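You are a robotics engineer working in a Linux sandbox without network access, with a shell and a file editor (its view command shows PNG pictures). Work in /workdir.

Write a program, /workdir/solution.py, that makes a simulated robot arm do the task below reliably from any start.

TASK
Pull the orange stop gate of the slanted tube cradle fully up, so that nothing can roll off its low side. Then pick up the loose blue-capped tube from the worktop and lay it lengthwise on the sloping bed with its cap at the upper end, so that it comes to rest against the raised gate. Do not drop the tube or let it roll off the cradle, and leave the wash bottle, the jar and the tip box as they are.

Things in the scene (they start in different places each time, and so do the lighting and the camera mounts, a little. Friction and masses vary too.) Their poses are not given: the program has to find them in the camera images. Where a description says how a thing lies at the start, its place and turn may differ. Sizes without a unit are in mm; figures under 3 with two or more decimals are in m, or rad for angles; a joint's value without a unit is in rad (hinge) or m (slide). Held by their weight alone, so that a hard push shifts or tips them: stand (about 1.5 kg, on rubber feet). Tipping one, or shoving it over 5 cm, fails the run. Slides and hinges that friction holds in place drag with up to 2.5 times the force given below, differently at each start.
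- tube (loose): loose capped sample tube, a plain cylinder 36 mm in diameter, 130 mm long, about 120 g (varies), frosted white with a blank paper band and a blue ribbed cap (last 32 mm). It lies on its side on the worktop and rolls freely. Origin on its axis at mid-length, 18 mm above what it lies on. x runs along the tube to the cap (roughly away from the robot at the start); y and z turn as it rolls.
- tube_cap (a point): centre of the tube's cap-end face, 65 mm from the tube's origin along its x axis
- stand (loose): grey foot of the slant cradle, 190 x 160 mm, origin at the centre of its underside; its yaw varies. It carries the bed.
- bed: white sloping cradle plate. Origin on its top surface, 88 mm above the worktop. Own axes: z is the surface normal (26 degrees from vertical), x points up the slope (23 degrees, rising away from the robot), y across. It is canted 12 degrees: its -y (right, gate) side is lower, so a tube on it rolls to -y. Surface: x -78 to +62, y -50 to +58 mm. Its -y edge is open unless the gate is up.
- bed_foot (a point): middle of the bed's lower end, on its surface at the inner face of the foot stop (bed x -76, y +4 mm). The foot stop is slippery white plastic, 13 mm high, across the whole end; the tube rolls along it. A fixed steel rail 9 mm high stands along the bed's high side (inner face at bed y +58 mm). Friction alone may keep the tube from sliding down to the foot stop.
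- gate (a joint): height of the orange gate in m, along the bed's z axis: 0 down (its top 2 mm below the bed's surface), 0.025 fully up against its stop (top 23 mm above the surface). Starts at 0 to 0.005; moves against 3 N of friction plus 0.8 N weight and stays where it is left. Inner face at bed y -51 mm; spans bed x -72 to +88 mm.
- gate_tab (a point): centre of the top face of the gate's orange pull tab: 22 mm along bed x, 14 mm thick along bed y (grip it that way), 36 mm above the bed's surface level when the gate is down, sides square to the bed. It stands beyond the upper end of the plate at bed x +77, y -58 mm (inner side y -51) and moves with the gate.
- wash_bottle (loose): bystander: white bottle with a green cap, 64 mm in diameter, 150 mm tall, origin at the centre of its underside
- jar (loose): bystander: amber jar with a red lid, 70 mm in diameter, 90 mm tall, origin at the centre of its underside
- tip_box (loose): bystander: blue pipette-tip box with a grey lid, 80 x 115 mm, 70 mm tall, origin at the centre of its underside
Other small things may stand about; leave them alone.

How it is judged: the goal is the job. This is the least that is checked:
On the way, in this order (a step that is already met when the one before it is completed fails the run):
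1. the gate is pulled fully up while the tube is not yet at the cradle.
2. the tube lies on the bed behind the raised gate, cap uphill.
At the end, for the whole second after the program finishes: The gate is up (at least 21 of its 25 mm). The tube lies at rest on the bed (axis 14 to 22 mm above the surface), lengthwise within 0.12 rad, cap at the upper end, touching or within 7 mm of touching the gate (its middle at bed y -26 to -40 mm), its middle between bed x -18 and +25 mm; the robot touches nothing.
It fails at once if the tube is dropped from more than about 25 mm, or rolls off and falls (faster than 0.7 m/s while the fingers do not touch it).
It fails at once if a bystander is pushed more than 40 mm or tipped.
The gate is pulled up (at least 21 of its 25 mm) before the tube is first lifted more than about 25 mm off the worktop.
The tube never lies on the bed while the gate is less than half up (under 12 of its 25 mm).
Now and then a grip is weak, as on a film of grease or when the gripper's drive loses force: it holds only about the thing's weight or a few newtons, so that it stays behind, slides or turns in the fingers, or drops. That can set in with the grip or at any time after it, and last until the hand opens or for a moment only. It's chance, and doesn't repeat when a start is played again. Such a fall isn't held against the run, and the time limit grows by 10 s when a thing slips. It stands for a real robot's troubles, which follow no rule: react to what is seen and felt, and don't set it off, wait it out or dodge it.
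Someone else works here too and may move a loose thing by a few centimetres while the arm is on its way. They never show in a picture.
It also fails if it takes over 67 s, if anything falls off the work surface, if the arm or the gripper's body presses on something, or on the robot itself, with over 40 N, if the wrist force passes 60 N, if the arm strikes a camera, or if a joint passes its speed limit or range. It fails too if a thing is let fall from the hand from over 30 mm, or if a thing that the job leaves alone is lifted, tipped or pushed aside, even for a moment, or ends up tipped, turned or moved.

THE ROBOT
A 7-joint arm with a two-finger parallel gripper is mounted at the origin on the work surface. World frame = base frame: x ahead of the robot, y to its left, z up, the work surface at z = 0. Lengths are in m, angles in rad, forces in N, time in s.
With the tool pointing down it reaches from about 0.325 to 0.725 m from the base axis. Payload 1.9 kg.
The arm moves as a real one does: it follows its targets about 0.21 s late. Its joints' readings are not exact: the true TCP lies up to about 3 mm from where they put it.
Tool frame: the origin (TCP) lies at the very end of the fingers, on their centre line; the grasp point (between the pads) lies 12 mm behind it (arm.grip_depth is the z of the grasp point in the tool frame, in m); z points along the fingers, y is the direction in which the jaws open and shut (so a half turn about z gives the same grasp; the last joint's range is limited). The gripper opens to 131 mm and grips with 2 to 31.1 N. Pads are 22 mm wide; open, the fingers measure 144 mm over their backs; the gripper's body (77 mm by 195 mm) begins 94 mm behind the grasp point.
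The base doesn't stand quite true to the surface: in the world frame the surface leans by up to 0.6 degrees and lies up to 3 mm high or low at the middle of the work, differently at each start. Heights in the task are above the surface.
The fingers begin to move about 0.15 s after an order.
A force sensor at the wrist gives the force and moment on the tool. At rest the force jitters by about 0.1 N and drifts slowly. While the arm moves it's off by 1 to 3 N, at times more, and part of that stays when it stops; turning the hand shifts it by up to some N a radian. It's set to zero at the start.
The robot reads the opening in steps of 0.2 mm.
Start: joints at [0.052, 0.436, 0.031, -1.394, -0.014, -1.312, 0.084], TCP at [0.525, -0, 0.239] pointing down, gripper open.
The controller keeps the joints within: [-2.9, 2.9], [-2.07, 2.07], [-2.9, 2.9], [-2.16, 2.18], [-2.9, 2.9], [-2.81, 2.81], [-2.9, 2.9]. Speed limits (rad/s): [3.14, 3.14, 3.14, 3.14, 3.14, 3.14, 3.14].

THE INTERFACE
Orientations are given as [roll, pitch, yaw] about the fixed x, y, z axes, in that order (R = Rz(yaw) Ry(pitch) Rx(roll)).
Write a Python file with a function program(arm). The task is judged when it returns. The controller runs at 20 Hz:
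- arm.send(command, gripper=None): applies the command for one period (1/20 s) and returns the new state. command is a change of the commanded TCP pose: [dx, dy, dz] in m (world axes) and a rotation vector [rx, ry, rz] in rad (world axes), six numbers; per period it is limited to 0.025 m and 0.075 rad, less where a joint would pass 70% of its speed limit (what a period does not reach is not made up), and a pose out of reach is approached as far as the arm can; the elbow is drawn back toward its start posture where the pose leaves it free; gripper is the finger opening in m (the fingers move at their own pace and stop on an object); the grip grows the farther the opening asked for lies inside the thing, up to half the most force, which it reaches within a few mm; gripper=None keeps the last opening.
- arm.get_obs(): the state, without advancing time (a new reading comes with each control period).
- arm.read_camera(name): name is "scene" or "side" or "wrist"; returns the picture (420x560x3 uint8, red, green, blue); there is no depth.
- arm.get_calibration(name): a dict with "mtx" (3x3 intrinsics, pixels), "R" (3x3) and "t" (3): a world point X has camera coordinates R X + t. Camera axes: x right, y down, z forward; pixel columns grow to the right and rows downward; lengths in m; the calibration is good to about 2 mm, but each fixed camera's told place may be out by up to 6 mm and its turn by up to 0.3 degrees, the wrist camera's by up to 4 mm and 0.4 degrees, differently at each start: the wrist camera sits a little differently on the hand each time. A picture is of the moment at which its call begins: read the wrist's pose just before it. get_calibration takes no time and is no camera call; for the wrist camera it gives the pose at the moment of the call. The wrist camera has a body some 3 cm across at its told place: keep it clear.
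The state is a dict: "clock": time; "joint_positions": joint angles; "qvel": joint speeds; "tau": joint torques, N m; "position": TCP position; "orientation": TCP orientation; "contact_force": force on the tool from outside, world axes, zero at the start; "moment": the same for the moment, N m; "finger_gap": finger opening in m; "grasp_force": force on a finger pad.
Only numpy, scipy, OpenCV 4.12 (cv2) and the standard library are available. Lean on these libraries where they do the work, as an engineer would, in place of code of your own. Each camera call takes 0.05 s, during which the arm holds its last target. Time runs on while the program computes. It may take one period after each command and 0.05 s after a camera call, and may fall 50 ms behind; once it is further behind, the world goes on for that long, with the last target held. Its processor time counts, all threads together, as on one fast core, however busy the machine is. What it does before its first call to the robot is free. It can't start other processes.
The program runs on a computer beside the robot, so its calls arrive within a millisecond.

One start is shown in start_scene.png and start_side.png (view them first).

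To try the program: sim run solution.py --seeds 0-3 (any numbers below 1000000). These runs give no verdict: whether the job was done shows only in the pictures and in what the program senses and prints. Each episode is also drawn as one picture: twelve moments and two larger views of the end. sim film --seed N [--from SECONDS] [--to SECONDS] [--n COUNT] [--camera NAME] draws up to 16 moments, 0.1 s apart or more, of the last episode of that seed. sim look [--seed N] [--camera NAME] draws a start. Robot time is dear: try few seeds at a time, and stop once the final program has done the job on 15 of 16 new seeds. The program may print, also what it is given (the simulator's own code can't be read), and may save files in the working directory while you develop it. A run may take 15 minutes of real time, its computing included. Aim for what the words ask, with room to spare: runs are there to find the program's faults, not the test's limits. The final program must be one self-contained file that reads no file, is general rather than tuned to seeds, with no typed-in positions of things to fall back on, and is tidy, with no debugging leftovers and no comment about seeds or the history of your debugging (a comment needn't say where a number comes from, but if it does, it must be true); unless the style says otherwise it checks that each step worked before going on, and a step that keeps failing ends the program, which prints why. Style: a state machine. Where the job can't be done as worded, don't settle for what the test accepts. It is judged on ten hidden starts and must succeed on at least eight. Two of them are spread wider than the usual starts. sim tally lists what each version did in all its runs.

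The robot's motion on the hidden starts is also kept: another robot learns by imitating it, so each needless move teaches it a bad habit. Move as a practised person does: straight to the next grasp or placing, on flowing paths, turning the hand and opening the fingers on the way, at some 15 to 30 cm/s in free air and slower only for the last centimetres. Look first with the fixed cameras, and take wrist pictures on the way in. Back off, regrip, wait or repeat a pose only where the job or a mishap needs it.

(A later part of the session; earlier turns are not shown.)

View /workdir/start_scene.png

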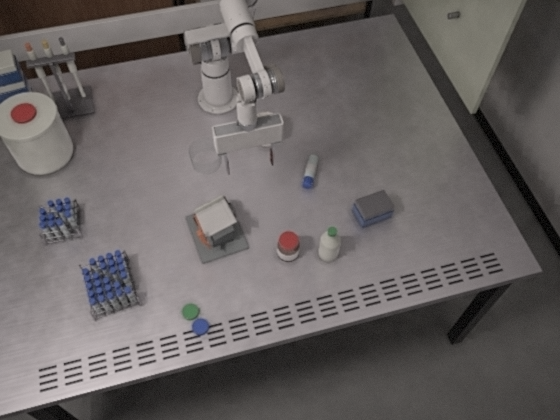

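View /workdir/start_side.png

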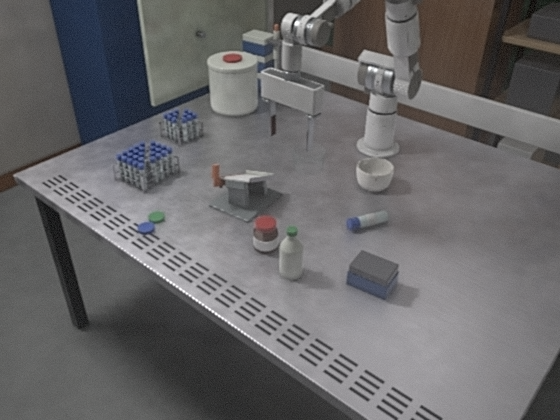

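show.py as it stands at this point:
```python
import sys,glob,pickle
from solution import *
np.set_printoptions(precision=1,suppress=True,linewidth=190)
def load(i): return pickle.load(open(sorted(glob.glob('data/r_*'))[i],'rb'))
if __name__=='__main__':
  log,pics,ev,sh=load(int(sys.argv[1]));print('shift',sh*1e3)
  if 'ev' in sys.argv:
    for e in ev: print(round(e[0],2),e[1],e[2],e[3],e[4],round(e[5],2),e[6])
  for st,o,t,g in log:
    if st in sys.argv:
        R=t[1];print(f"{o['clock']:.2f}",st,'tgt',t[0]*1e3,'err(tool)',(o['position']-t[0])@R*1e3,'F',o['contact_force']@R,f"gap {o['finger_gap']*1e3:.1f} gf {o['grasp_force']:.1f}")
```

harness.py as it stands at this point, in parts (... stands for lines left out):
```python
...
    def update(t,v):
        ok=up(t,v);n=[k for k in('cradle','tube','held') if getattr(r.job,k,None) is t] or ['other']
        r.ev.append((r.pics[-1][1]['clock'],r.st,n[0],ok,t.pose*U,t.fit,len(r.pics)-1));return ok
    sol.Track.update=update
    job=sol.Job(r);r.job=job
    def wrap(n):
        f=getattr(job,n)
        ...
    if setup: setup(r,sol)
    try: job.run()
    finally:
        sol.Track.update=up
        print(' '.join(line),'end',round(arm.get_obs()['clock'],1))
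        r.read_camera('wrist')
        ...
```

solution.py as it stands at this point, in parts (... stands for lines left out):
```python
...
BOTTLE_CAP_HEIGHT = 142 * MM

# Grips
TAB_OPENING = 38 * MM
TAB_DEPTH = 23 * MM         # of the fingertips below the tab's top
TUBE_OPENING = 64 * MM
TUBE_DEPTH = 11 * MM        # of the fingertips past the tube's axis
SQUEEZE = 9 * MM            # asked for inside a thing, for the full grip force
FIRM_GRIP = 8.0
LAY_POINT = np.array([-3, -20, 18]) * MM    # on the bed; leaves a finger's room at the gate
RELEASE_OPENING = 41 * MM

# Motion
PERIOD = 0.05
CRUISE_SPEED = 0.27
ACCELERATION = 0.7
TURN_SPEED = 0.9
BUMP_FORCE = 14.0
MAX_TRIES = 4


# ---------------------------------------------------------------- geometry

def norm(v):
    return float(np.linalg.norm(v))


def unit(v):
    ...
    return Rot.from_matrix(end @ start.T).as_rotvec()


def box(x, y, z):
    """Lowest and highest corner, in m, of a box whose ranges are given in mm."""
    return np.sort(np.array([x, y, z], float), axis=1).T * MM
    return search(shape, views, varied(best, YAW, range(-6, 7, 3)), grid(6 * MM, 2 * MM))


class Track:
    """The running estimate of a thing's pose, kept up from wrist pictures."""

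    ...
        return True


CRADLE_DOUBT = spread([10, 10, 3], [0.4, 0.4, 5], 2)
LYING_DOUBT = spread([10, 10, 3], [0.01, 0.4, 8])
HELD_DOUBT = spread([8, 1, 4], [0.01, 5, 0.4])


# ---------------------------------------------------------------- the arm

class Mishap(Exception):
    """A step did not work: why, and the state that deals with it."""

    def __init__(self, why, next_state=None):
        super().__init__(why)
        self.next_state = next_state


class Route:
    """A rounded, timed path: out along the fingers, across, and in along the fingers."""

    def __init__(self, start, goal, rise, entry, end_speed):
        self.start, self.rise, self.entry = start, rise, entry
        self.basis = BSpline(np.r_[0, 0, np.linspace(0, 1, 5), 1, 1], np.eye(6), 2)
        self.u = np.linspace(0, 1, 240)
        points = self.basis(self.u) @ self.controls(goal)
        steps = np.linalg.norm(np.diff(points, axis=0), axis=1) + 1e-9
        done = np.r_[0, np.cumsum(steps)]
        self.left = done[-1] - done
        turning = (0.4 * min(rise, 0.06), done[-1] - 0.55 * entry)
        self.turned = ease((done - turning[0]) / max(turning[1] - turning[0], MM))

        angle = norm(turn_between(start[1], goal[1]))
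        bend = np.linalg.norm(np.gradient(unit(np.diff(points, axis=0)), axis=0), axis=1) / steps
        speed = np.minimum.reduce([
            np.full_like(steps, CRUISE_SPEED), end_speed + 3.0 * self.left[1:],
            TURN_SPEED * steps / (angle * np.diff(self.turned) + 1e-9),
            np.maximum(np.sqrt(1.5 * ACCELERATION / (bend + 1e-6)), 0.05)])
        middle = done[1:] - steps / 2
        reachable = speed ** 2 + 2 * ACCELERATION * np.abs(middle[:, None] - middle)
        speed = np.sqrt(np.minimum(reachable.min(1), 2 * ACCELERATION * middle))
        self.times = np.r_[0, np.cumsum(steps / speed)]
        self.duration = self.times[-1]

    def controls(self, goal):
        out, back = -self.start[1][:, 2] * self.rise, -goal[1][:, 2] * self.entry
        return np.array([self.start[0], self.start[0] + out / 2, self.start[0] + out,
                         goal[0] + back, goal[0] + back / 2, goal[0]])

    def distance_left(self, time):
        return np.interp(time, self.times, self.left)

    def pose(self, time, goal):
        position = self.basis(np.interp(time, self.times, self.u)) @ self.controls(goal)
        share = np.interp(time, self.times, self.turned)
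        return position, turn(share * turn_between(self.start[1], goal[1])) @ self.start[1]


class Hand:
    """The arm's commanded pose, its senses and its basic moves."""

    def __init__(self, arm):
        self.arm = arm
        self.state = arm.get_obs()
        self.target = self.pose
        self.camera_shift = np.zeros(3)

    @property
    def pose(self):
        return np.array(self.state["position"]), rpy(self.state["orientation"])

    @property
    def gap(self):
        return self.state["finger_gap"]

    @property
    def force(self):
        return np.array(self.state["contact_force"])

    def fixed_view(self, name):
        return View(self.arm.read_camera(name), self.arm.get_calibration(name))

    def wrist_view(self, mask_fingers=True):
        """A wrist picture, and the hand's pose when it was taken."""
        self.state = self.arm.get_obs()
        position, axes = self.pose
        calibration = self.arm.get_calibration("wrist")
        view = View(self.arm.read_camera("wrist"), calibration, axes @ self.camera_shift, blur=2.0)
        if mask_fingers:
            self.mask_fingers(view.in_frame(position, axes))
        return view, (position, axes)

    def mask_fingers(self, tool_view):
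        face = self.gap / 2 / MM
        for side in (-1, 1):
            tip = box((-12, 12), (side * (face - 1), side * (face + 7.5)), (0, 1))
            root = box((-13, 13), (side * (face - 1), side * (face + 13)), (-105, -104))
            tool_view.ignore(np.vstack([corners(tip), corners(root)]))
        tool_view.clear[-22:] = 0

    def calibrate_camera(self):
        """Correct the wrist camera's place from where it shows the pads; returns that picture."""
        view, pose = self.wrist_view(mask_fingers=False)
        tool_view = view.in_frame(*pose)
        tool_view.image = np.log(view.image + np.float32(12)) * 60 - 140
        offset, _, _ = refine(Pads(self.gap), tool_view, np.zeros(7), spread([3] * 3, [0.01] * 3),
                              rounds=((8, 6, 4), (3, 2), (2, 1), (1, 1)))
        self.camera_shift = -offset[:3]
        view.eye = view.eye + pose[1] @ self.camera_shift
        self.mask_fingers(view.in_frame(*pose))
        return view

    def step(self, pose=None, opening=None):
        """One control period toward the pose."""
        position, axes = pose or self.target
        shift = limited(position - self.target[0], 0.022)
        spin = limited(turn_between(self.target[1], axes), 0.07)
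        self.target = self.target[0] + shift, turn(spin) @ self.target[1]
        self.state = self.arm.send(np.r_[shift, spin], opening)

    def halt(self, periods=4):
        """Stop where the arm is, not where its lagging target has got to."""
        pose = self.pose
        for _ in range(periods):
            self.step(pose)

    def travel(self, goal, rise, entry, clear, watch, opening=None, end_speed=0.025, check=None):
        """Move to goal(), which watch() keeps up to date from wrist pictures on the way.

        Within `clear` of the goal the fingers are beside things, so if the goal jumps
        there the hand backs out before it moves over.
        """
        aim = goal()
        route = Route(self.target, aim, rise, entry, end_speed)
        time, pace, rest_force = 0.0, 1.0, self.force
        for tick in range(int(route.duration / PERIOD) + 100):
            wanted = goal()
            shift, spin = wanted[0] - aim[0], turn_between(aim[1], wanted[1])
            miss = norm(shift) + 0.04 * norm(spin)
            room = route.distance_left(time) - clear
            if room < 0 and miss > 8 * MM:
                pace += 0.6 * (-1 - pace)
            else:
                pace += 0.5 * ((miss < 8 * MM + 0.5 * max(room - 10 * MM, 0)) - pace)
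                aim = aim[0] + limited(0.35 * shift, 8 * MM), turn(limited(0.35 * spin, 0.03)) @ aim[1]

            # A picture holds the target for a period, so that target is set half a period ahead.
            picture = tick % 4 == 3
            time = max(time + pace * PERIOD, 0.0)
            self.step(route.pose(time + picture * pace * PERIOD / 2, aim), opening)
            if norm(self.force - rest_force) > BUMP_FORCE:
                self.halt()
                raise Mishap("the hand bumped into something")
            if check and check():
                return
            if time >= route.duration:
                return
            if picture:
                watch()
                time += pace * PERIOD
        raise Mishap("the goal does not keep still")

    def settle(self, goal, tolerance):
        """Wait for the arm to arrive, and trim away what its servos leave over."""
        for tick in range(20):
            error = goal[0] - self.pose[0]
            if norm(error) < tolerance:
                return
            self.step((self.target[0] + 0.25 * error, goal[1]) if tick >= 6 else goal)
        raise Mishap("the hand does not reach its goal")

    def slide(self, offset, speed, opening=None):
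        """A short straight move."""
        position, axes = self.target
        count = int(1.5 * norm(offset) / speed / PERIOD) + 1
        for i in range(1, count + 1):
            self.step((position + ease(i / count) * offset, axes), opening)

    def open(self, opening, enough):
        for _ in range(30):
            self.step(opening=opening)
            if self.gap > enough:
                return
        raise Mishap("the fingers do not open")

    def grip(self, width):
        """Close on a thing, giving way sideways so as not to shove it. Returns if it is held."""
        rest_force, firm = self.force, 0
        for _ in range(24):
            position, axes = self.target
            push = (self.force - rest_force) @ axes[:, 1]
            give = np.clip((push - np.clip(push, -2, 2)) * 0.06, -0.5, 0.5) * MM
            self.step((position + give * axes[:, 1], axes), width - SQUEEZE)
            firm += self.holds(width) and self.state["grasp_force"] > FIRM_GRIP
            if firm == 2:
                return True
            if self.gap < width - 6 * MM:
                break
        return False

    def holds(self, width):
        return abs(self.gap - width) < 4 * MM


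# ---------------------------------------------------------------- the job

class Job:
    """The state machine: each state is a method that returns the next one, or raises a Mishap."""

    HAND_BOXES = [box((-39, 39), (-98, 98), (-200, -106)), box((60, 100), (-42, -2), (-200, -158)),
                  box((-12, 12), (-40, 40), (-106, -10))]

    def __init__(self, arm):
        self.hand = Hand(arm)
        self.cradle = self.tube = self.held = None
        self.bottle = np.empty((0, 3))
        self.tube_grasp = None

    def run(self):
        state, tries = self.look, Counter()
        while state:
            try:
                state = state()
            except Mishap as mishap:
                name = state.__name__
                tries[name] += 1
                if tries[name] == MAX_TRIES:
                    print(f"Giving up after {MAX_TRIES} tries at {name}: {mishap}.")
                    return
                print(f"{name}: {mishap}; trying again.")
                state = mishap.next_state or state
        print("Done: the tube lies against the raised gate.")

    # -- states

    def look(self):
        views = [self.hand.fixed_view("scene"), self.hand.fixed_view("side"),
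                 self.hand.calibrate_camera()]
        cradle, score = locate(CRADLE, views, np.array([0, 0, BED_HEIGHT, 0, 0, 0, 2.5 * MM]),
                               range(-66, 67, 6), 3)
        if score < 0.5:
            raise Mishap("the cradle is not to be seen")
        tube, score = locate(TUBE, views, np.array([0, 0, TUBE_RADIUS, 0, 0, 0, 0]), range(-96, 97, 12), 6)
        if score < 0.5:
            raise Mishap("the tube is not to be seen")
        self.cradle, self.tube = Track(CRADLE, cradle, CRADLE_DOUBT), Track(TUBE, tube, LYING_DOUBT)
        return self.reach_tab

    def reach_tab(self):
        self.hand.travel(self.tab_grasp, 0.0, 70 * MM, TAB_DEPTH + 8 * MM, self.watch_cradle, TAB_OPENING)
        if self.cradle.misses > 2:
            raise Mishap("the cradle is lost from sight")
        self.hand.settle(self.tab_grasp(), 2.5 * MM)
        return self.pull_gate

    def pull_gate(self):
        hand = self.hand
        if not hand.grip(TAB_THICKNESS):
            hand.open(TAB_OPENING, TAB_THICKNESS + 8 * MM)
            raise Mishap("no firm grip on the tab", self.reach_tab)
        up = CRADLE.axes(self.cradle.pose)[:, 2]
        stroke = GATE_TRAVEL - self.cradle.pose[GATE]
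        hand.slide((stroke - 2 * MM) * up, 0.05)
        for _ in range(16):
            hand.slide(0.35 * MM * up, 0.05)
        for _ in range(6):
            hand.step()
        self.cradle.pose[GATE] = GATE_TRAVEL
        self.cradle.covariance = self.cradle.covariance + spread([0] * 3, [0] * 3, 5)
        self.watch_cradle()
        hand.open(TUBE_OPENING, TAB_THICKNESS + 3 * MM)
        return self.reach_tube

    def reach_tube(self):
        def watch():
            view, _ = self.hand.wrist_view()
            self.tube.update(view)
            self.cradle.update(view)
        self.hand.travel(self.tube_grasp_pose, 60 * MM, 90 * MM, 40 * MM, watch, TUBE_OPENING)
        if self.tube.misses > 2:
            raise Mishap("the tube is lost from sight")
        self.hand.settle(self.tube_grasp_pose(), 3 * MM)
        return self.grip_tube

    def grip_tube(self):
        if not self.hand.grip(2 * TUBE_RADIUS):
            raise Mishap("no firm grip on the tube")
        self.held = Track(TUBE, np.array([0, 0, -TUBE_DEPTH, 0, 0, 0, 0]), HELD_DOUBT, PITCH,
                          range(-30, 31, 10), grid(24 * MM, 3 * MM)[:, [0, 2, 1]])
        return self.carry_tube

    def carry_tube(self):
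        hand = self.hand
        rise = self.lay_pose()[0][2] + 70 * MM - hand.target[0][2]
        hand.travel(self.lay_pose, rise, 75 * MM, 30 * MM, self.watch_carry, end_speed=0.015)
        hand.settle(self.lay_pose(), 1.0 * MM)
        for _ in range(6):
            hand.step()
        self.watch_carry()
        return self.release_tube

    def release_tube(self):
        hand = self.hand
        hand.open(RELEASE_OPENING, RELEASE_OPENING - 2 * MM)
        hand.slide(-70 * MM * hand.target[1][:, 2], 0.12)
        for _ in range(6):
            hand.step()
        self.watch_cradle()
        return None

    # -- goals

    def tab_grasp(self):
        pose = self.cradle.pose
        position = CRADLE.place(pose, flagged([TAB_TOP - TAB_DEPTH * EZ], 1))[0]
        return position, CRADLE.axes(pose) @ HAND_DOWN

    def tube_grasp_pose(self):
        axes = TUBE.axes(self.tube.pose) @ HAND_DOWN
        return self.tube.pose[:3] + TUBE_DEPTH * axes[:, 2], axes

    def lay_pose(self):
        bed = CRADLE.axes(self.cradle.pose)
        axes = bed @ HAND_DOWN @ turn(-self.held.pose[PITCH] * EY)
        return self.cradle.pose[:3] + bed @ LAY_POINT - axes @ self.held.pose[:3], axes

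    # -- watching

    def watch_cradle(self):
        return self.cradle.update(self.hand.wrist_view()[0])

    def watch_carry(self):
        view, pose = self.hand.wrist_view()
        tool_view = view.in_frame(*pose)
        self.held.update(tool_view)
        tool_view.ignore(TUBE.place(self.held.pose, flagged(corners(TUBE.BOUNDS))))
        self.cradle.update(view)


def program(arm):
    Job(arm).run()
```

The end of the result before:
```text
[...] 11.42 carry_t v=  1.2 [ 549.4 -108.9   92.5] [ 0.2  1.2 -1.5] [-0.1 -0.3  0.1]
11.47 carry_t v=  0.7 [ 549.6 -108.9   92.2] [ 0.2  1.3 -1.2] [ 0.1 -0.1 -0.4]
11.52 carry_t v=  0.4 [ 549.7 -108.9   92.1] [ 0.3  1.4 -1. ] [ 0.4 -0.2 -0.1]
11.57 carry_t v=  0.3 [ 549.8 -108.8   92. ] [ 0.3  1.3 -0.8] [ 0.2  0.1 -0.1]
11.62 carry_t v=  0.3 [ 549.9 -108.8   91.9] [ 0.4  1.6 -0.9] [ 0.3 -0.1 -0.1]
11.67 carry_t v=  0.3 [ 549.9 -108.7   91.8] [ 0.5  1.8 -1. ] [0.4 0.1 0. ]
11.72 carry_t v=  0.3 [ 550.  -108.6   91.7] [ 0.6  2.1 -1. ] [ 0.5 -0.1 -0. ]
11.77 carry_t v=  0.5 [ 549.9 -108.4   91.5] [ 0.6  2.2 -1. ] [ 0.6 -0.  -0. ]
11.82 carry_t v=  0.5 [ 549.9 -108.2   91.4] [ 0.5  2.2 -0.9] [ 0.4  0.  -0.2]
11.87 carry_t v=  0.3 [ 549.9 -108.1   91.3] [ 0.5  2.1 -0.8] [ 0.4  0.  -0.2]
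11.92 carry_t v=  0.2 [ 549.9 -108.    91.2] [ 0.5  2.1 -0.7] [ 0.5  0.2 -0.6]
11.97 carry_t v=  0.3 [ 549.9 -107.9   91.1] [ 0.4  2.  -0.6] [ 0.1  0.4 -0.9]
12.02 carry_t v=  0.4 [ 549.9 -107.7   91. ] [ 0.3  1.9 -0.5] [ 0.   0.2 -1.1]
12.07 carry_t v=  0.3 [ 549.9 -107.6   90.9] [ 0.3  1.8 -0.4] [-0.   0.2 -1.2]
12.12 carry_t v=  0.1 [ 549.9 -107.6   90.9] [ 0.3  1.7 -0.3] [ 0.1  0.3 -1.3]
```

```bash
cd /workdir; python3 - <<'E'
s=open('solution.py').read()
a=s.index('# Grips');b=s.index('# ---------------------------------------------------------------- geometry')
s=s[:a]+'''# Grips
TAB_OPENING = 38 * MM
TAB_DEPTH = 23 * MM         # of the fingertips below the tab's top
TUBE_OPENING = 64 * MM
TUBE_DEPTH = 11 * MM        # of the fingertips past the tube's axis
NARROW_OPENING = 41 * MM    # frees the tube, yet fits between it and the gate
SQUEEZE = 9 * MM            # asked for inside a thing, for the full grip force
FIRM_GRIP = 8.0
LAY_POINT = np.array([-4, -20, 18]) * MM    # on the bed; leaves a finger's room at the gate
GATE_UP = 23 * MM

# Motion
PERIOD = 0.05
CRUISE_SPEED = 0.27
ACCELERATION = 0.7
TURN_SPEED = 0.9
MAX_TWIST = 2.7             # of the hand from the direction of reach, for the last joint's range
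BUMP_FORCE = 14.0
MARGIN = 15 * MM
MAX_TRIES = 4


'''+s[b:]
s=s.replace('''def box(x, y, z):''','''def hand_angles(pose):
    """Roll, pitch and yaw from pointing down, with the yaw within half a turn of the reach."""
    angles = Rot.from_matrix(pose[1] @ HAND_DOWN).as_euler("xyz")
    reach = np.arctan2(pose[0][1], pose[0][0])
    angles[2] = reach + np.clip((angles[2] - reach + np.pi) % (2 * np.pi) - np.pi, -MAX_TWIST, MAX_TWIST)
    return angles


def tube_pose(centre, direction):
    return np.r_[centre, 0, -np.arcsin(direction[2]), np.arctan2(direction[1], direction[0]), 0]


def box(x, y, z):''')
a=s.index('class Track');
s=s[:a]+'''CRADLE_DOUBT = spread([10, 10, 3], [0.4, 0.4, 5], 2)
LYING_DOUBT = spread([10, 10, 3], [0.01, 0.4, 8])
FALLEN_DOUBT = spread([10, 10, 6], [0.01, 4, 8])
HELD_DOUBT = spread([8, 1, 4], [0.01, 5, 0.4])


class Track:
    """The running estimate of a thing's pose, kept up from wrist pictures."""

    DRIFT = spread([0.7] * 3, [0.1, 0.1, 0.2], 0.2)
    GOOD_FIT = 0.62

    def __init__(self, shape, pose, doubt, angle=YAW, turns=range(-12, 13, 6),
                 offsets=grid(60 * MM, 4 * MM)):
        self.shape, self.pose = shape, pose
        self.doubt = self.covariance = doubt
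        self.angle, self.turns, self.offsets = angle, turns, offsets
        self.fit = 0.0

    def fitted(self, view, pose, covariance):
        pose, covariance, fit = refine(self.shape, view, pose, covariance)
        return pose, covariance, fit if self.shape.colour_match(view, pose) > 0.5 else 0.0

    def accept(self, pose, covariance, fit):
        if fit >= self.GOOD_FIT:
            self.pose, self.covariance, self.fit = pose, covariance, fit
        return fit >= self.GOOD_FIT

    def update(self, view):
        """Follow the thing, or its new place if it has been moved. Returns whether it was seen."""
        if view.sees(self.shape.edges_in(view, self.pose)[1]).mean() < 0.4:
            return False
        followed = self.fitted(view, self.pose, self.covariance + self.DRIFT)
        guess, _ = search(self.shape, [view], varied(self.pose, self.angle, self.turns), self.offsets)
        fresh = self.fitted(view, guess, self.doubt)
        return self.accept(*(fresh if fresh[2] > max(followed[2], self.GOOD_FIT) + 0.04 else followed))

    def update_gate(self, view):
        """Measure the gate's height anew. Returns whether the cradle was seen."""
        covariance = self.covariance + spread([2, 2, 0.7], [0.2, 0.2, 0.5], 4)
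        covariance[GATE, :GATE] = covariance[:GATE, GATE] = 0
        fits = [self.fitted(view, np.r_[self.pose[:GATE], height], covariance)
                for height in np.linspace(0, GATE_TRAVEL, 6)]
        return self.accept(*max(fits, key=lambda fit: fit[2]))


# ---------------------------------------------------------------- the arm

class Mishap(Exception):
    """A step did not work: why, and the state that deals with it."""

    def __init__(self, why, next_state=None):
        super().__init__(why)
        self.next_state = next_state


class Route:
    """A timed path: straight out along the fingers, over an arch, and straight in along them.

    `leave` and `enter` are the lengths of the straight parts; `lift` makes the arch higher.
    """

    BASIS = BSpline([0, 0, 0, 1, 1, 2, 2, 3, 3, 4, 4, 4], np.eye(9), 2)
    U = np.linspace(0, 4, 241)

    def __init__(self, start, goal, leave, enter, lift=0.0):
        self.start, self.start_angles = start, hand_angles(start)
        angle = norm(hand_angles(goal) - self.start_angles)
        away, back = start[0] - goal[0], -goal[1][:, 2]
        span = norm(across(away, back)) + 0.03 * angle
        if span < 7 * MM:
            self.leave = self.rise = 0.0
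            self.enter = self.entry = min(enter, away @ back / 2)
        else:
            self.leave, self.enter = leave, enter
            self.entry = enter + min(0.5 * span, 65 * MM) + lift
            self.rise = max(leave + min(0.3 * span, 1.5 * leave) + lift,
                            (away - self.entry * back)[2] / start[1][2, 2])

        points = self.BASIS(self.U) @ self.controls(goal)
        steps = np.linalg.norm(np.diff(points, axis=0), axis=1) + 1e-9
        self.done = np.r_[0, np.cumsum(steps)]
        self.length = self.done[-1]
        arch = max(self.length - self.leave - 1.3 * self.enter, MM)
        self.turned = ease((self.done - self.leave) / arch)

        bend = np.linalg.norm(np.gradient(unit(np.diff(points, axis=0)), axis=0), axis=1) / steps
        speed = np.minimum.reduce([
            np.minimum(CRUISE_SPEED, 0.025 + 3.0 * (self.length - self.done[1:])),
            TURN_SPEED * steps / (angle * np.diff(self.turned) + 1e-12),
            np.maximum(np.sqrt(1.5 * ACCELERATION / (bend + 1e-6)), 0.05)])
        middle = self.done[1:] - steps / 2
        reachable = speed ** 2 + 2 * ACCELERATION * np.abs(middle[:, None] - middle)
        speed = np.sqrt(np.minimum(reachable.min(1), 2 * ACCELERATION * middle))
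        self.times = np.r_[0, np.cumsum(steps / speed)]
        self.duration = self.times[-1]

    def controls(self, goal):
        out = self.start[0] - np.outer([0, self.leave / 2, self.leave, self.rise], self.start[1][:, 2])
        back = goal[0] - np.outer([self.entry, self.enter, self.enter / 2, 0], goal[1][:, 2])
        return np.vstack([out, (out[-1] + back[0]) / 2, back])

    def distance(self, time):
        return np.interp(time, self.times, self.done)

    def pose(self, time, goal):
        position = self.BASIS(np.interp(time, self.times, self.U)) @ self.controls(goal)
        share = np.interp(time, self.times, self.turned)
        angles = (1 - share) * self.start_angles + share * hand_angles(goal)
        return position, rpy(angles) @ HAND_DOWN

    def arch_poses(self, goal):
        """Poses along the part of the path that is meant to be in free air."""
        distances = np.arange(self.leave + 30 * MM, self.length - self.enter - 30 * MM, 25 * MM)
        return [self.pose(time, goal) for time in np.interp(distances, self.done, self.times)]


class Hand:
    """The arm's commanded pose, its senses and its basic moves."""

    def __init__(self, arm):
        self.arm = arm
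        self.state = arm.get_obs()
        self.target = self.pose
        self.camera_shift = np.zeros(3)

    @property
    def pose(self):
        return np.array(self.state["position"]), rpy(self.state["orientation"])

    @property
    def gap(self):
        return self.state["finger_gap"]

    @property
    def force(self):
        return np.array(self.state["contact_force"])

    def holds(self, width):
        return abs(self.gap - width) < 4 * MM

    def fixed_views(self):
        return [View(self.arm.read_camera(name), self.arm.get_calibration(name))
                for name in ("scene", "side")]

    def wrist_view(self, masked=True):
        """A wrist picture; self.pose is then the hand's pose at the moment it was taken."""
        self.state = self.arm.get_obs()
        calibration = self.arm.get_calibration("wrist")
        view = View(self.arm.read_camera("wrist"), calibration, self.pose[1] @ self.camera_shift, blur=2.0)
        if masked:
            self.mask_fingers(view)
        return view

    def mask_fingers(self, view):
        tool_view, face = view.in_frame(*self.pose), self.gap / 2 / MM
        for side in (-1, 1):
            tip = box((-12, 12), (side * (face - 1), side * (face + 7.5)), (0, 1))
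            root = box((-13, 13), (side * (face - 1), side * (face + 13)), (-105, -104))
            tool_view.ignore(np.vstack([corners(tip), corners(root)]))
        view.clear[-22:] = 0

    def calibrate_camera(self):
        """Correct the wrist camera's place from where it shows the pads; returns that picture."""
        view = self.wrist_view(masked=False)
        tool_view = view.in_frame(*self.pose)
        tool_view.image = np.log(view.image + np.float32(12)) * 60 - 140
        offset, _, _ = refine(Pads(self.gap), tool_view, np.zeros(7), spread([3] * 3, [0.01] * 3),
                              rounds=((8, 6, 4), (3, 2), (2, 1), (1, 1)))
        self.camera_shift = self.camera_shift - offset[:3]
        view.eye = view.eye - self.pose[1] @ offset[:3]
        self.mask_fingers(view)
        return view

    def step(self, pose=None, opening=None):
        """One control period toward the pose."""
        position, axes = pose or self.target
        shift = limited(position - self.target[0], 0.022)
        spin = limited(turn_between(self.target[1], axes), 0.07)
        self.target = self.target[0] + shift, turn(spin) @ self.target[1]
        self.state = self.arm.send(np.r_[shift, spin], opening)

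    def hold(self, periods, pose=None, opening=None):
        for _ in range(periods):
            self.step(pose, opening)

    def halt(self):
        """Stop where the arm is, not where its leading target has got to."""
        self.hold(6, self.pose)

    def follow(self, route, goal, watch, opening=None, grasp_width=None):
        """Follow the route to goal(), which watch() keeps up to date from pictures on the way.

        The hand enters the last straight only while watch() reports seeing the goal, and
        backs out of it if the goal jumps. Returns False if the goal could not be seen.
        """
        aim, rest_force = goal(), self.force
        time, pace, unseen = 0.0, 1.0, 0
        for tick in range(int(route.duration / PERIOD) + 100):
            wanted = goal()
            shift, spin = wanted[0] - aim[0], turn_between(aim[1], wanted[1])
            miss = norm(shift) + 0.04 * norm(spin)
            room = route.length - route.enter - route.distance(time)
            blind = unseen > 0 and 0 < room < 25 * MM
            if blind and unseen > 5 and pace < 0.01:
                return False
            if room < 0 and time > 0 and norm(across(shift, aim[1][:, 2])) > 8 * MM:
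                pace += 0.6 * (-1 - pace)
            else:
                go = not blind and miss < 8 * MM + 0.5 * max(room - 15 * MM, 0)
                pace += 0.5 * (go - pace)
                aim = aim[0] + limited(0.35 * shift, 8 * MM), turn(limited(0.35 * spin, 0.03)) @ aim[1]

            # A picture holds the target for a period, so that target is set half a period ahead.
            picture = tick % 4 == 3
            time = max(time + pace * PERIOD, 0.0)
            self.step(route.pose(time + picture * pace * PERIOD / 2, aim),
                      opening if route.distance(time) >= route.leave else None)
            if norm(self.force - rest_force) > BUMP_FORCE:
                self.hold(6, route.pose(max(time - 0.5, 0.0), aim))
                raise Mishap("the hand bumped into something")
            if time >= route.duration or (grasp_width and not self.holds(grasp_width)):
                return True
            if picture:
                unseen = 0 if watch() else unseen + 1
                time += pace * PERIOD
        raise Mishap("the goal does not keep still")

    def arrive(self, goal):
        """Let the lagging arm come close to the goal."""
        goal = goal[0], rpy(hand_angles(goal)) @ HAND_DOWN
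        for _ in range(16):
            if norm(goal[0] - self.pose[0]) < 3.5 * MM:
                return
            self.step(goal)
        if norm(self.force) < 5:
            self.target = self.pose     # out of reach: the controller's target has stayed behind
        raise Mishap("the hand does not reach its goal")

    def slide(self, offset, speed):
        """A short straight move."""
        position, axes = self.target
        count = int(1.5 * norm(offset) / speed / PERIOD) + 1
        for i in range(1, count + 1):
            self.step((position + ease(i / count) * offset, axes))

    def open(self, opening, enough):
        for _ in range(30):
            self.step(opening=opening)
            if self.gap > enough:
                return
        raise Mishap("the fingers do not open")

    def grip(self, width):
        """Close on a thing, giving way sideways so as not to shove it. Returns whether it is held."""
        rest_force, firm = self.force, 0
        for _ in range(16):
            position, axes = self.target
            push = (self.force - rest_force) @ axes[:, 1]
            give = np.clip((push - np.clip(push, -2, 2)) * 0.06, -0.5, 0.5) * MM
            self.step((position + give * axes[:, 1], axes), width - SQUEEZE)
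            firm += self.holds(width) and self.state["grasp_force"] > FIRM_GRIP
            if firm == 2:
                return True
            if self.gap < width - 6 * MM:
                break
        return False

    def pull(self, stroke, rest_force):
        """Draw back along the fingers by about the stroke, until the drag rises at an end stop."""
        (origin, axes), start = self.target, self.pose[0]
        out, drags = -axes[:, 2], []
        brisk = 0.25 + stroke / 0.05
        for time in np.arange(PERIOD, brisk + 1.5, PERIOD):
            asked = max(stroke - MM, 0) * ease(time / brisk) + 6 * MM * max(time - 0.8 * brisk, 0)
            self.step((origin + asked * out, axes))
            moved, drag = (self.pose[0] - start) @ out, (rest_force - self.force) @ out
            if drag > BUMP_FORCE or moved > stroke + 1.5 * MM:
                return
            if moved > stroke - 2 * MM:
                if drag > np.median(drags or [8.0]) + 1.5:
                    return
            elif moved > 2 * MM:
                drags.append(drag)

    def touch_down(self, surface, normal):
        """Sink on until the held thing is felt to rest, near the hand position `surface`."""
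        free = []
        for _ in range(40):
            height, push = (self.pose[0] - surface) @ normal, self.force @ normal
            if len(free) > 1 and push > np.median(free) + 1.2 and height < 3 * MM:
                return True
            if height < -4 * MM or (free and push > np.median(free) + 6):
                break
            if height > 1.5 * MM or len(free) < 2:
                free.append(push)
            self.step((self.target[0] - 0.4 * MM * normal, self.target[1]))
        return False


# ---------------------------------------------------------------- the job

def hand_boxes(opening):
    """The gripper's body, the wrist camera and the fingers, in the tool frame."""
    face = opening / 2 / MM
    return [box((-39, 39), (-98, 98), (-200, -106)), box((62, 98), (-40, -4), (-200, -160)),
            box((-12, 12), (face, face + 8), (-106, 0)), box((-12, 12), (-face - 8, -face), (-106, 0))]


class Job:
    """The state machine: each state is a method that returns the next one, or raises a Mishap."""

    BOTTLE_RINGS = ((60, 32), (100, 32), (120, 26), (150, 18))      # height, radius
    GRASP_TILTS = sorted(product((0, -8, 8, -15, 15), (0, -20, 20)), key=norm)  # roll, pitch

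    def __init__(self, arm):
        self.hand = Hand(arm)
        self.lookout = self.hand.target
        self.cradle = self.tube = self.held = None
        self.bottle = np.empty((0, 3))
        self.grasp_tilt = np.zeros(2)

    def run(self):
        state, tries = self.survey, Counter()
        while state:
            try:
                state = state()
            except Mishap as mishap:
                name = state.__name__
                tries[name] += 1
                if tries[name] == MAX_TRIES:
                    print(f"Giving up after {MAX_TRIES} tries at {name}: {mishap}.")
                    return
                print(f"{name}: {mishap}; trying again.")
                state = mishap.next_state or state
        print("Done: the tube rests against the raised gate, cap uphill.")

    # ---- states

    def survey(self):
        views = self.hand.fixed_views() + [self.hand.calibrate_camera()]
        self.cradle = self.locate_cradle(views, 2.5 * MM)
        tube, score = locate(TUBE, views, tube_pose(TUBE_RADIUS * EZ, EX), range(-96, 97, 12), 6)
        if score < 0.8:
            raise Mishap("the tube is not to be seen")
        self.tube = Track(TUBE, tube, LYING_DOUBT)
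        for spot in coloured_spots(views, "green", BOTTLE_CAP_HEIGHT, 1):
            self.bottle = np.array([spot * [1, 1, 0] + MM * np.array([r * np.cos(a), r * np.sin(a), z])
                                    for z, r in self.BOTTLE_RINGS for a in np.arange(12) * 30 * DEG])
        return self.reach_tab

    def reach_tab(self):
        if not self.travel(self.tab_grasp, 36 * MM, self.watch_cradle, TAB_OPENING):
            raise Mishap("the cradle is not where it was", self.find_cradle)
        self.hand.arrive(self.tab_grasp())
        return self.pull_gate

    def pull_gate(self):
        hand = self.hand
        rest_force, gripped = hand.force, hand.grip(TAB_THICKNESS)
        if gripped:
            hand.pull(max(GATE_TRAVEL - self.cradle.pose[GATE], 0.0), rest_force)
        hand.step((hand.pose[0], hand.target[1]), TAB_OPENING)
        hand.open(TAB_OPENING, TAB_THICKNESS + 9 * MM)
        if not self.cradle.update_gate(hand.wrist_view()):
            raise Mishap("the gate's height cannot be made out", self.find_cradle)
        if self.cradle.pose[GATE] < GATE_UP:
            raise Mishap("the gate is not up" if gripped else "no firm grip on the tab", self.reach_tab)
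        return self.check_result if self.tube_on_bed() else self.reach_tube

    def reach_tube(self):
        self.choose_grasp()
        if not self.travel(self.tube_grasp, 40 * MM, self.watch_tube, TUBE_OPENING):
            raise Mishap("the tube is not where it was", self.find_tube)
        self.hand.arrive(self.tube_grasp())
        return self.grip_tube

    def grip_tube(self):
        hand = self.hand
        if not hand.grip(2 * TUBE_RADIUS):
            raise Mishap("no firm grip on the tube", self.find_tube)
        position, axes = hand.pose
        centre, direction = (self.tube.pose[:3] - position) @ axes, TUBE.axes(self.tube.pose)[:, 0] @ axes
        self.held = Track(TUBE, tube_pose(centre * [1, 0, 1], unit(direction * [1, 0, 1])), HELD_DOUBT,
                          PITCH, range(-30, 31, 10), grid(24 * MM, 3 * MM)[:, [0, 2, 1]])
        return self.carry_tube

    def carry_tube(self):
        hand = self.hand
        if not self.travel(self.lay_pose, 30 * MM, self.watch_carry):
            raise Mishap("the cradle is not where it was", self.find_cradle)
        normal = CRADLE.axes(self.cradle.pose)[:, 2]
        resting = hand.holds(2 * TUBE_RADIUS) and hand.touch_down(self.lay_pose()[0], normal)
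        if not hand.holds(2 * TUBE_RADIUS):
            hand.halt()
            raise Mishap("the tube slipped out of the fingers", self.find_tube)
        if not resting:
            hand.slide(30 * MM * normal, 0.1)
            self.watch_carry()
            raise Mishap("the tube does not come to rest on the bed")
        return self.release_tube

    def release_tube(self):
        hand = self.hand
        hand.open(NARROW_OPENING, NARROW_OPENING - 3 * MM)
        self.held = None
        hand.slide(70 * MM * CRADLE.axes(self.cradle.pose)[:, 2], 0.13)
        return self.check_result

    def check_result(self):
        """Look at the bed until the tube lies still there, and judge how it lies."""
        before = None
        for _ in range(10):
            view = self.hand.wrist_view()
            if not self.find_tube_on_bed(view):
                raise Mishap("the tube is not on the bed", self.find_tube)
            centre = CRADLE.local(self.cradle.pose, self.tube.pose[:3])
            if before is not None and norm((centre - before)[:2]) < 1.2 * MM:
                break
            before = centre
            self.hand.hold(2)
        view.ignore(TUBE.place(self.tube.pose, flagged(corners(TUBE.BOUNDS))))
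        if self.cradle.update_gate(view) and self.cradle.pose[GATE] < GATE_UP - MM:
            raise Mishap("the gate has sunk", self.reach_tab)
        x, y, z = CRADLE.local(self.cradle.pose, self.tube.pose[:3]) / MM
        lengthwise = TUBE.axes(self.tube.pose)[:, 0] @ CRADLE.axes(self.cradle.pose)[:, 0] > np.cos(0.09)
        if not (lengthwise and -16 < x < 22 and -38 < y < -28 and 14 < z < 22):
            raise Mishap(f"the tube lies wrongly, at ({x:.0f}, {y:.0f}, {z:.0f}) mm on the bed",
                         self.free_tube if y < -22 else self.reach_tube)
        return None

    # ---- states that deal with mishaps

    def find_cradle(self):
        hand = self.hand
        if hand.pose[0][2] < 0.2:
            hand.slide(-50 * MM * hand.target[1][:, 2], 0.15)
        views = hand.fixed_views() + [hand.wrist_view()]
        self.cradle = self.locate_cradle(views, self.cradle.pose[GATE])
        if self.held:
            return self.carry_tube
        if self.cradle.update(views[2]):
            self.cradle.update_gate(views[2])
        return self.reach_tab if self.cradle.pose[GATE] < GATE_UP else self.reach_tube

    def find_tube(self):
        """Find a tube that was missed or has fallen, once it has stopped rolling."""
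        hand = self.hand
        self.held = None
        hand.open(max(NARROW_OPENING, hand.gap), NARROW_OPENING - 3 * MM)
        before = None
        for _ in range(12):
            view = hand.wrist_view()
            if not self.tube.update(view):
                if self.cradle.update(view) and self.find_tube_on_bed(view):
                    hand.slide(-30 * MM * hand.target[1][:, 2], 0.13)
                    return self.check_result
                if not self.find_tube_on_worktop(hand.fixed_views() + [view]):
                    break
            if before is not None and norm(self.tube.pose[:3] - before) < 4 * MM:
                return self.check_result if self.tube_on_bed() else self.reach_tube
            before = self.tube.pose[:3]
            hand.hold(3)
        else:
            raise Mishap("the tube keeps rolling")
        self.travel(lambda: self.lookout, 0.0, lambda: True)
        raise Mishap("the tube is not to be seen")

    def free_tube(self):
        """Roll a badly lying tube off the gate with one fingertip, to get the fingers round it."""
        hand, bed = self.hand, CRADLE.axes(self.cradle.pose)
        centre = CRADLE.local(self.cradle.pose, self.tube.pose[:3])
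        tips = GATE_TRAVEL + 1.5 * MM
        above = self.cradle.pose[:3] + bed @ [centre[0], centre[1], tips], bed @ HAND_DOWN
        self.travel(lambda: above, 20 * MM, lambda: True, NARROW_OPENING + 3 * MM)
        hand.arrive(above)
        hand.step(opening=NARROW_OPENING)
        aside = (LAY_POINT[1] - centre[1]) * bed[:, 1]
        hand.slide(aside, 0.04)
        hand.hold(4)
        sunk = above[0] + aside + (centre[2] - TUBE_DEPTH - tips) * bed[:, 2], above[1]
        hand.slide(sunk[0] - hand.target[0], 0.04)
        hand.arrive(sunk)
        self.tube.pose = self.tube.pose + np.pad(aside, (0, 4))
        return self.grip_tube

    # ---- goals and paths

    def tab_grasp(self):
        pose = self.cradle.pose
        position = CRADLE.place(pose, flagged([TAB_TOP - TAB_DEPTH * EZ], 1))[0]
        return position, CRADLE.axes(pose) @ HAND_DOWN

    def tube_grasp(self):
        """A tilted hand reaches less deep, to keep its lower fingertip off the surface."""
        roll, pitch = self.grasp_tilt
        axes = TUBE.axes(self.tube.pose) @ rpy([roll, pitch, 0]) @ HAND_DOWN
        depth = TUBE_DEPTH - 30 * MM * abs(roll) - 8 * MM * abs(pitch)
        return self.tube.pose[:3] + max(depth, 4 * MM) * axes[:, 2], axes

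    def lay_pose(self):
        """The hand pose that lays the tube, as it now sits in the fingers, flat on the bed."""
        bed, held = CRADLE.axes(self.cradle.pose), self.held.pose
        axes = bed @ HAND_DOWN @ turn(-np.clip(held[PITCH], -35 * DEG, 35 * DEG) * EY)
        return self.cradle.pose[:3] + bed @ LAY_POINT - axes @ held[:3], axes

    def clearance(self, poses, boxes):
        """The least distance from the boxes, at these hand poses, to the cradle and the bottle."""
        points = np.vstack([CRADLE.place(self.cradle.pose, CRADLE.points), self.bottle])
        return min((distance_to_boxes((points - p) @ axes, boxes) for p, axes in poses), default=np.inf)

    def choose_grasp(self):
        """Take the tube with the most upright hand that has room."""
        def room(tilt):
            self.grasp_tilt = np.multiply(tilt, DEG)
            return min(self.clearance([self.tube_grasp()], hand_boxes(TUBE_OPENING)), MARGIN)

        if room(max(self.GRASP_TILTS, key=room)) < 2 * MM:
            raise Mishap("there is no room for the hand at the tube", self.find_tube)

    def travel(self, goal, enter, watch, opening=None):
        """Go to the goal over the lowest arch that has room. Returns whether the goal was seen."""
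        hand = self.hand
        leave = 26 * MM if hand.target[0][2] < 0.18 else 0.0
        boxes = hand_boxes(opening or hand.gap)
        if self.held:
            tube = TUBE.place(self.held.pose, flagged(corners(TUBE.BOUNDS)))
            boxes.append(np.array([tube.min(0), tube.max(0)]))
        for lift in (0.0, 30 * MM, 60 * MM):
            route = Route(hand.target, goal(), leave, enter, lift)
            if self.clearance(route.arch_poses(goal()), boxes) > MARGIN:
                break
        return hand.follow(route, goal, watch, opening, 2 * TUBE_RADIUS if self.held else None)

    # ---- looking

    def locate_cradle(self, views, gate):
        pose, score = locate(CRADLE, views, np.array([0, 0, BED_HEIGHT, 0, 0, 0, gate]), range(-66, 67, 6), 3)
        if score < 0.6:
            raise Mishap("the cradle is not to be seen")
        return Track(CRADLE, pose, CRADLE_DOUBT)

    def find_tube_on_worktop(self, views):
        pose, score = locate(TUBE, views, tube_pose(TUBE_RADIUS * EZ, EX), range(0, 360, 12), 6)
        if score > 1.0:
            self.tube = Track(TUBE, pose, FALLEN_DOUBT, turns=range(-30, 31, 10))
            self.tube.update(views[-1])
        return score > 1.0

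    def find_tube_on_bed(self, view):
        bed = CRADLE.axes(self.cradle.pose)
        centre = self.cradle.pose[:3] + bed @ LAY_POINT
        for angles in (range(-6, 7, 6), range(0, 360, 10)):
            poses = [tube_pose(centre, bed @ turn(a * DEG * EZ)[:, 0]) for a in angles]
            guess, _ = search(TUBE, [view], poses, grid(48 * MM, 4 * MM) @ bed.T)
            tube = Track(TUBE, guess, FALLEN_DOUBT, offsets=grid(20 * MM, 4 * MM) @ bed.T)
            if tube.accept(*tube.fitted(view, guess, FALLEN_DOUBT)):
                self.tube = tube
                return True
        return False

    def tube_on_bed(self):
        return self.tube.pose[2] > BED_HEIGHT - 20 * MM

    def watch_cradle(self):
        return self.cradle.update(self.hand.wrist_view())

    def watch_tube(self):
        return self.tube.update(self.hand.wrist_view())

    def watch_carry(self):
        view = self.hand.wrist_view()
        tool_view = view.in_frame(*self.hand.pose)
        self.held.update(tool_view)
        tool_view.ignore(TUBE.place(self.held.pose, flagged(corners(TUBE.BOUNDS))))
        return self.cradle.update(view)


def program(arm):
    Job(arm).run()
'''
open('solution.py','w').write(s)
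h=open('harness.py').read()
h=h.replace("'look',","'survey',").replace("    job=sol.Job(r)","""    ug=sol.Track.update_gate
    def update_gate(t,v):
        ok=ug(t,v);r.ev.append((r.pics[-1][1]['clock'],r.st,'cradle',ok,t.pose*U,t.fit,len(r.pics)-1));print('gate',ok,round(t.pose[6]*1e3,1),round(t.fit,2),end='; ');return ok
    sol.Track.update_gate=update_gate
    job=sol.Job(r)""").replace("sol.Track.update=up\n","""sol.Track.update=up;sol.Track.update_gate=ug
        if job.tube: print('tube on bed',(sol.CRADLE.local(job.cradle.pose,job.tube.pose[:3])*1e3).round(1),'angle',round(np.arccos(sol.TUBE.axes(job.tube.pose)[:,0]@sol.CRADLE.axes(job.cradle.pose)[:,0]),3),'fit',round(job.tube.fit,2),'tilt',job.grasp_tilt.round(2));r.ev.append((r.pics[-1][1]['clock'],r.st,'tube',True,job.tube.pose*U,job.tube.fit,len(r.pics)-1))
""")
open('harness.py','w').write(h)
E
cat > summ.py <<'E'
from show import *
U=np.array([1e3]*3+[1/DEG]*3+[1e3])
for i in range(-int(sys.argv[1]),0):
    log,pics,ev,sh=load(i);print('---',i,'shift',sh*1e3)
    def last(st,n):
        e=[e for e in ev if e[1]==st and e[2]==n and e[3]];return e[-1][4] if e else np.zeros(7)
    print(' cradle before',last('reach_tab','cradle'),'d after pull',last('pull_gate','cradle')-last('reach_tab','cradle'),'d carry',(last('carry_tube','cradle')-last('pull_gate','cradle')))
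    print(' tube',last('reach_tube','tube'),'held',last('carry_tube','held'))
    for st,n in(('reach_tab','cradle'),('reach_tube','tube'),('carry_tube','held'),('carry_tube','cradle')):
        e=[e for e in ev if e[1]==st and e[2]==n];ok=[x for x in e if x[3]]
        j=[(round(b[0],1),(b[4]-a[4])[[0,1,2,5]].round(0).tolist()) for a,b in zip(ok,ok[1:]) if norm(a[4][:3]-b[4][:3])>5]
        print('  ',st,n,' '.join(f'{x[5]*100:.0f}' if x[3] else '-' for x in e),j or '')
    F=lambda st:np.array([o['contact_force']@t[1] for s,o,t,g in log if s==st])
    f=F('pull_gate');print(' pull Fz',' '.join(f'{x:.1f}' for x in f[:,2]),'| max xy',np.abs(f[:,:2]).max(0))
    c=[(o,t) for s,o,t,g in log if s in('carry_tube','release_tube')]
    k=len(F('carry_tube'));print(' lay Fz',' '.join(f"{(o['contact_force']@t[1])[2]:.1f}" for o,t in c[k-14:k]),'|',' '.join(f"{(o['contact_force']@t[1])[2]:.1f}" for o,t in c[k:k+6]),' Fy max in release',np.abs(F('release_tube')[:10,1]).max().round(1) if len(F('release_tube')) else '')
E
sim run harness.py --seeds 0-3; python3 summ.py 4
```

```text
seed 0: ran (23.0 s, 0.1 s of it while the program computed)
  peaks (forces smoothed over 0.04 s; joint_speed as a share of its limit): {'wrist_N': 9.23, 'joint_speed': 0.37}
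  printed:
    gate True 24.3 0.81; gate True 21.3 0.78; check_result: the gate has sunk; trying again.
    gate True 29.0 0.76; gate True 22.8 0.81; check_result: the tube lies wrongly, at (6, -39, 21) mm on the bed; trying again.
    gate True 22.7 0.79; Done: the tube rests against the raised gate, cap uphill.
    tube on bed [ -9.1 -33.3  18.5] angle 0.036 fit 0.87 tilt [0. 0.]
    survey@0.0 reach_tab@0.2 pull_gate@2.2 reach_tube@3.9 grip_tube@7.0 carry_tube@7.4 release_tube@10.5 check_result@11.6 reach_tab@11.8 pull_gate@13.4 check_result@15.0 free_tube@15.7 grip_tube@18.6 carry_tube@18.9 release_tube@20.4 check_result@21.4 end 21.6
    data/r_1799222276637.pk
seed 1: ran (13.92 s, 0.12 s of it while the program computed)
  peaks (forces smoothed over 0.04 s; joint_speed as a share of its limit): {'wrist_N': 10.76, 'joint_speed': 0.53}
  printed:
    reach_tab: the hand does not reach its goal; trying again.
    gate True 24.0 0.86; reach_tube: the hand does not reach its goal; trying again.
    gate True 24.1 0.86; Done: the tube rests against the raised gate, cap uphill.
    tube on bed [-10.7 -34.1  15.5] angle 0.009 fit 0.84 tilt [0. 0.]
    survey@0.0 reach_tab@0.3 reach_tab@2.9 pull_gate@3.1 reach_tube@5.0 reach_tube@8.2 grip_tube@8.4 carry_tube@8.8 release_tube@11.3 check_result@12.4 end 12.6
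    data/r_1799222266103.pk
seed 2: ran (14.22 s, 0.12 s of it while the program computed)
  peaks (forces smoothed over 0.04 s; joint_speed as a share of its limit): {'wrist_N': 11.01, 'joint_speed': 0.47}; upsets: ['tube was moved 19 mm at 6.6 s']
  printed:
    gate True 29.6 0.77; gate True 23.7 0.79; Done: the tube rests against the raised gate, cap uphill.
    tube on bed [-10.  -33.4  17.5] angle 0.026 fit 0.89 tilt [0. 0.]
    survey@0.0 reach_tab@0.3 pull_gate@2.6 reach_tube@4.6 grip_tube@7.9 carry_tube@8.3 release_tube@11.6 check_result@12.7 end 12.9
    data/r_1799222277984.pk
seed 3: ran (13.51 s, 0.11 s of it while the program computed)
  peaks (forces smoothed over 0.04 s; joint_speed as a share of its limit): {'wrist_N': 8.52, 'joint_speed': 0.45}; upsets: ['tube was moved 25 mm at 5.6 s']
  printed:
    gate True 28.8 0.77; gate True 23.2 0.81; Done: the tube rests against the raised gate, cap uphill.
    tube on bed [ -9.7 -33.7  17.8] angle 0.036 fit 0.91 tilt [0. 0.]
    survey@0.0 reach_tab@0.3 pull_gate@2.2 reach_tube@4.2 grip_tube@7.4 carry_tube@7.8 release_tube@10.9 check_result@12.0 end 12.2
    data/r_1799222267238.pk
seed 0 drawn, picture: /workdir/pics/film_18_0.png
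seed 1 drawn, picture: /workdir/pics/film_18_1.png
seed 2 drawn, picture: /workdir/pics/film_18_2.png
seed 3 drawn, picture: /workdir/pics/film_18_3.png
4 run
--- -4 shift [-0.1  1.4  1.1]
 cradle before [606.1 -49.4  87.4  -0.2   0.7  18.3   0.9] d after pull [-0.5 -2.1  0.  -0.1 -0.   0.1 23.1] d carry [-0.1  0.1  0.3  0.3  0.  -0.1  0.9]
 tube [510.6 170.6  16.4   0.   -0.2 -16.7   0. ] held [  0.3   0.4 -10.6  -0.    1.1  -0.1   0. ]
   reach_tab cradle 83 77 87 88 89 86 86 
   reach_tube tube 88 86 85 88 86 90 88 82 81 
   carry_tube held 84 84 84 84 85 86 83 85 87 
   carry_tube cradle - - - - - 84 80 83 79 
 pull Fz -0.1 -0.0 0.3 0.2 0.1 -0.1 0.5 0.4 0.6 0.8 1.0 1.3 3.8 6.9 8.3 8.5 8.7 9.4 8.5 8.1 7.7 7.9 7.9 7.9 8.1 7.1 7.6 8.0 7.8 7.8 8.6 9.5 9.5 9.6 9.7 0.6 -0.9 | max xy [5.3 2.8]
 lay Fz 1.2 2.3 0.7 -0.2 1.4 0.9 0.9 -0.0 0.6 1.0 1.2 1.0 1.2 -0.6 | -2.2 -1.8 -1.7 -0.1 -0.1 0.0  Fy max in release 1.3
--- -3 shift [-1.7 -1.4  2. ]
 cradle before [ 482.6 -155.    83.7   -0.     0.6    3.7    4.1] d after pull [-1.   0.2 -0.3 -0.1  0.   0.1 24.7] d carry [-2.  -0.5 -0.8  0.2 -0.5 -0.2 -3.8]
 tube [376.4 245.8  11.5   0.   -0.7  24.2   0. ] held [  1.3   0.4 -11.2  -0.    1.5  -0.3   0. ]
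   reach_tab cradle 75 69 74 72 77 81 76 
   reach_tube tube - - - 88 88 85 89 89 86 85 79 79 [(5.9, [-13.0, 23.0, -3.0, -0.0])]
   carry_tube held 85 84 80 83 82 81 84 84 85 87 89 
   carry_tube cradle - - - - - - - 73 73 76 77 
 pull Fz 0.2 -0.1 -0.2 -0.9 -0.5 -1.2 0.1 0.3 -0.3 -0.6 -0.9 0.6 4.1 7.4 7.4 6.8 6.7 7.1 7.2 6.8 7.1 6.7 7.0 6.8 6.9 6.5 6.6 6.8 6.8 6.9 6.8 7.0 7.0 6.9 6.7 6.7 -1.2 -1.2 | max xy [5.2 2.2]
 lay Fz 1.3 0.6 -0.1 0.8 1.4 0.5 1.0 1.1 1.3 1.6 1.8 1.2 1.0 -0.2 | -1.0 -1.4 -2.3 0.2 0.1 -0.3  Fy max in release 0.5
--- -2 shift [ 0.6 -2.4  1.4]
 cradle before [ 491.9 -131.2   88.6    0.5    0.2  -19.4   23.4] d after pull [-0.5 -1.4  0.1 -0.2 -0.2 -0.4  5.7] d carry [-2.8 -0.8  1.1  0.4  0.1 -0.3 -5.6]
 tube [586.1 238.4  19.8   0.   -0.4   1.7   0. ] held [-15.5   0.5  -7.6  -0.    1.6  -0.6   0. ]
   reach_tab cradle 90 85 82 81 87 84 83 78 78 80 86 84 79 
   reach_tube tube - - - 82 84 84 87 88 84 88 83 82 
   carry_tube held 85 87 78 77 79 81 82 84 84 85 86 85 86 87 89 [(19.1, [-17.0, -1.0, 2.0, 0.0])]
   carry_tube cradle - - - - - - - 80 79 78 78 77 77 74 73 
 pull Fz -0.7 -0.8 -0.5 -0.4 -0.5 -2.8 -1.9 -4.8 -4.4 -4.7 -3.8 -1.4 2.4 5.4 5.4 4.9 4.9 5.5 5.8 5.4 5.1 5.6 5.0 4.8 4.8 5.6 8.2 8.7 8.6 7.5 -0.4 -1.5 -0.6 -0.7 -0.5 -0.6 -0.6 -2.2 -2.2 -5.0 -4.9 -5.3 -5.1 -4.8 -4.5 -3.7 -2.7 -1.5 0.0 1.7 3.6 5.0 4.9 6.1 6.7 7.2 8.4 8.4 8.4 8.4 -0.3 -1.3 | max xy [3.1 3. ]
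 lay Fz 0.1 -0.3 -0.2 -0.8 -1.5 -1.2 0.1 0.6 1.2 -0.7 -3.9 -4.0 -1.2 1.2 | -0.3 0.2 1.7 1.7 0.5 1.1  Fy max in release 0.6
--- -1 shift [ 1.5 -1.7  0.2]
 cradle before [ 468.1 -252.    83.8   -0.1    0.7  -16.6    2.3] d after pull [ 1.2 -2.8 -0.4 -0.   0.1 -0.3 27.3] d carry [-2.1 -0.6  0.2  0.4 -0.4 -0.1 -3.8]
 tube [540.5 171.9  15.1  -0.    0.1 -31.2   0. ] held [  0.    0.8 -10.9  -0.    2.   -0.2   0. ]
   reach_tab cradle - - 85 83 83 82 77 78 
   reach_tube tube - - - - 67 67 68 74 80 88 88 84 78 [(6.8, [15.0, -7.0, -4.0, 0.0])]
   carry_tube held 85 86 86 81 83 83 83 82 82 84 85 85 
   carry_tube cradle - - - - - - - 72 80 78 77 73 [(10.5, [-4.0, -21.0, -6.0, -1.0])]
 pull Fz -0.4 -0.4 -0.3 -0.3 -0.4 -3.4 -2.8 -4.2 -4.1 -4.3 -3.5 -1.6 1.5 5.1 7.1 7.2 7.4 7.0 7.4 7.4 7.0 6.9 6.9 7.1 6.8 6.8 7.1 7.4 7.6 7.8 7.0 7.8 8.6 9.2 9.3 9.1 9.3 -1.1 -2.8 | max xy [6.3 2.5]
 lay Fz 0.4 -0.4 0.9 0.6 0.6 0.9 0.3 1.3 1.3 1.0 1.1 1.5 0.2 -0.6 | -1.6 -2.1 -2.2 -0.1 -0.3 -0.5  Fy max in release 0.7
```

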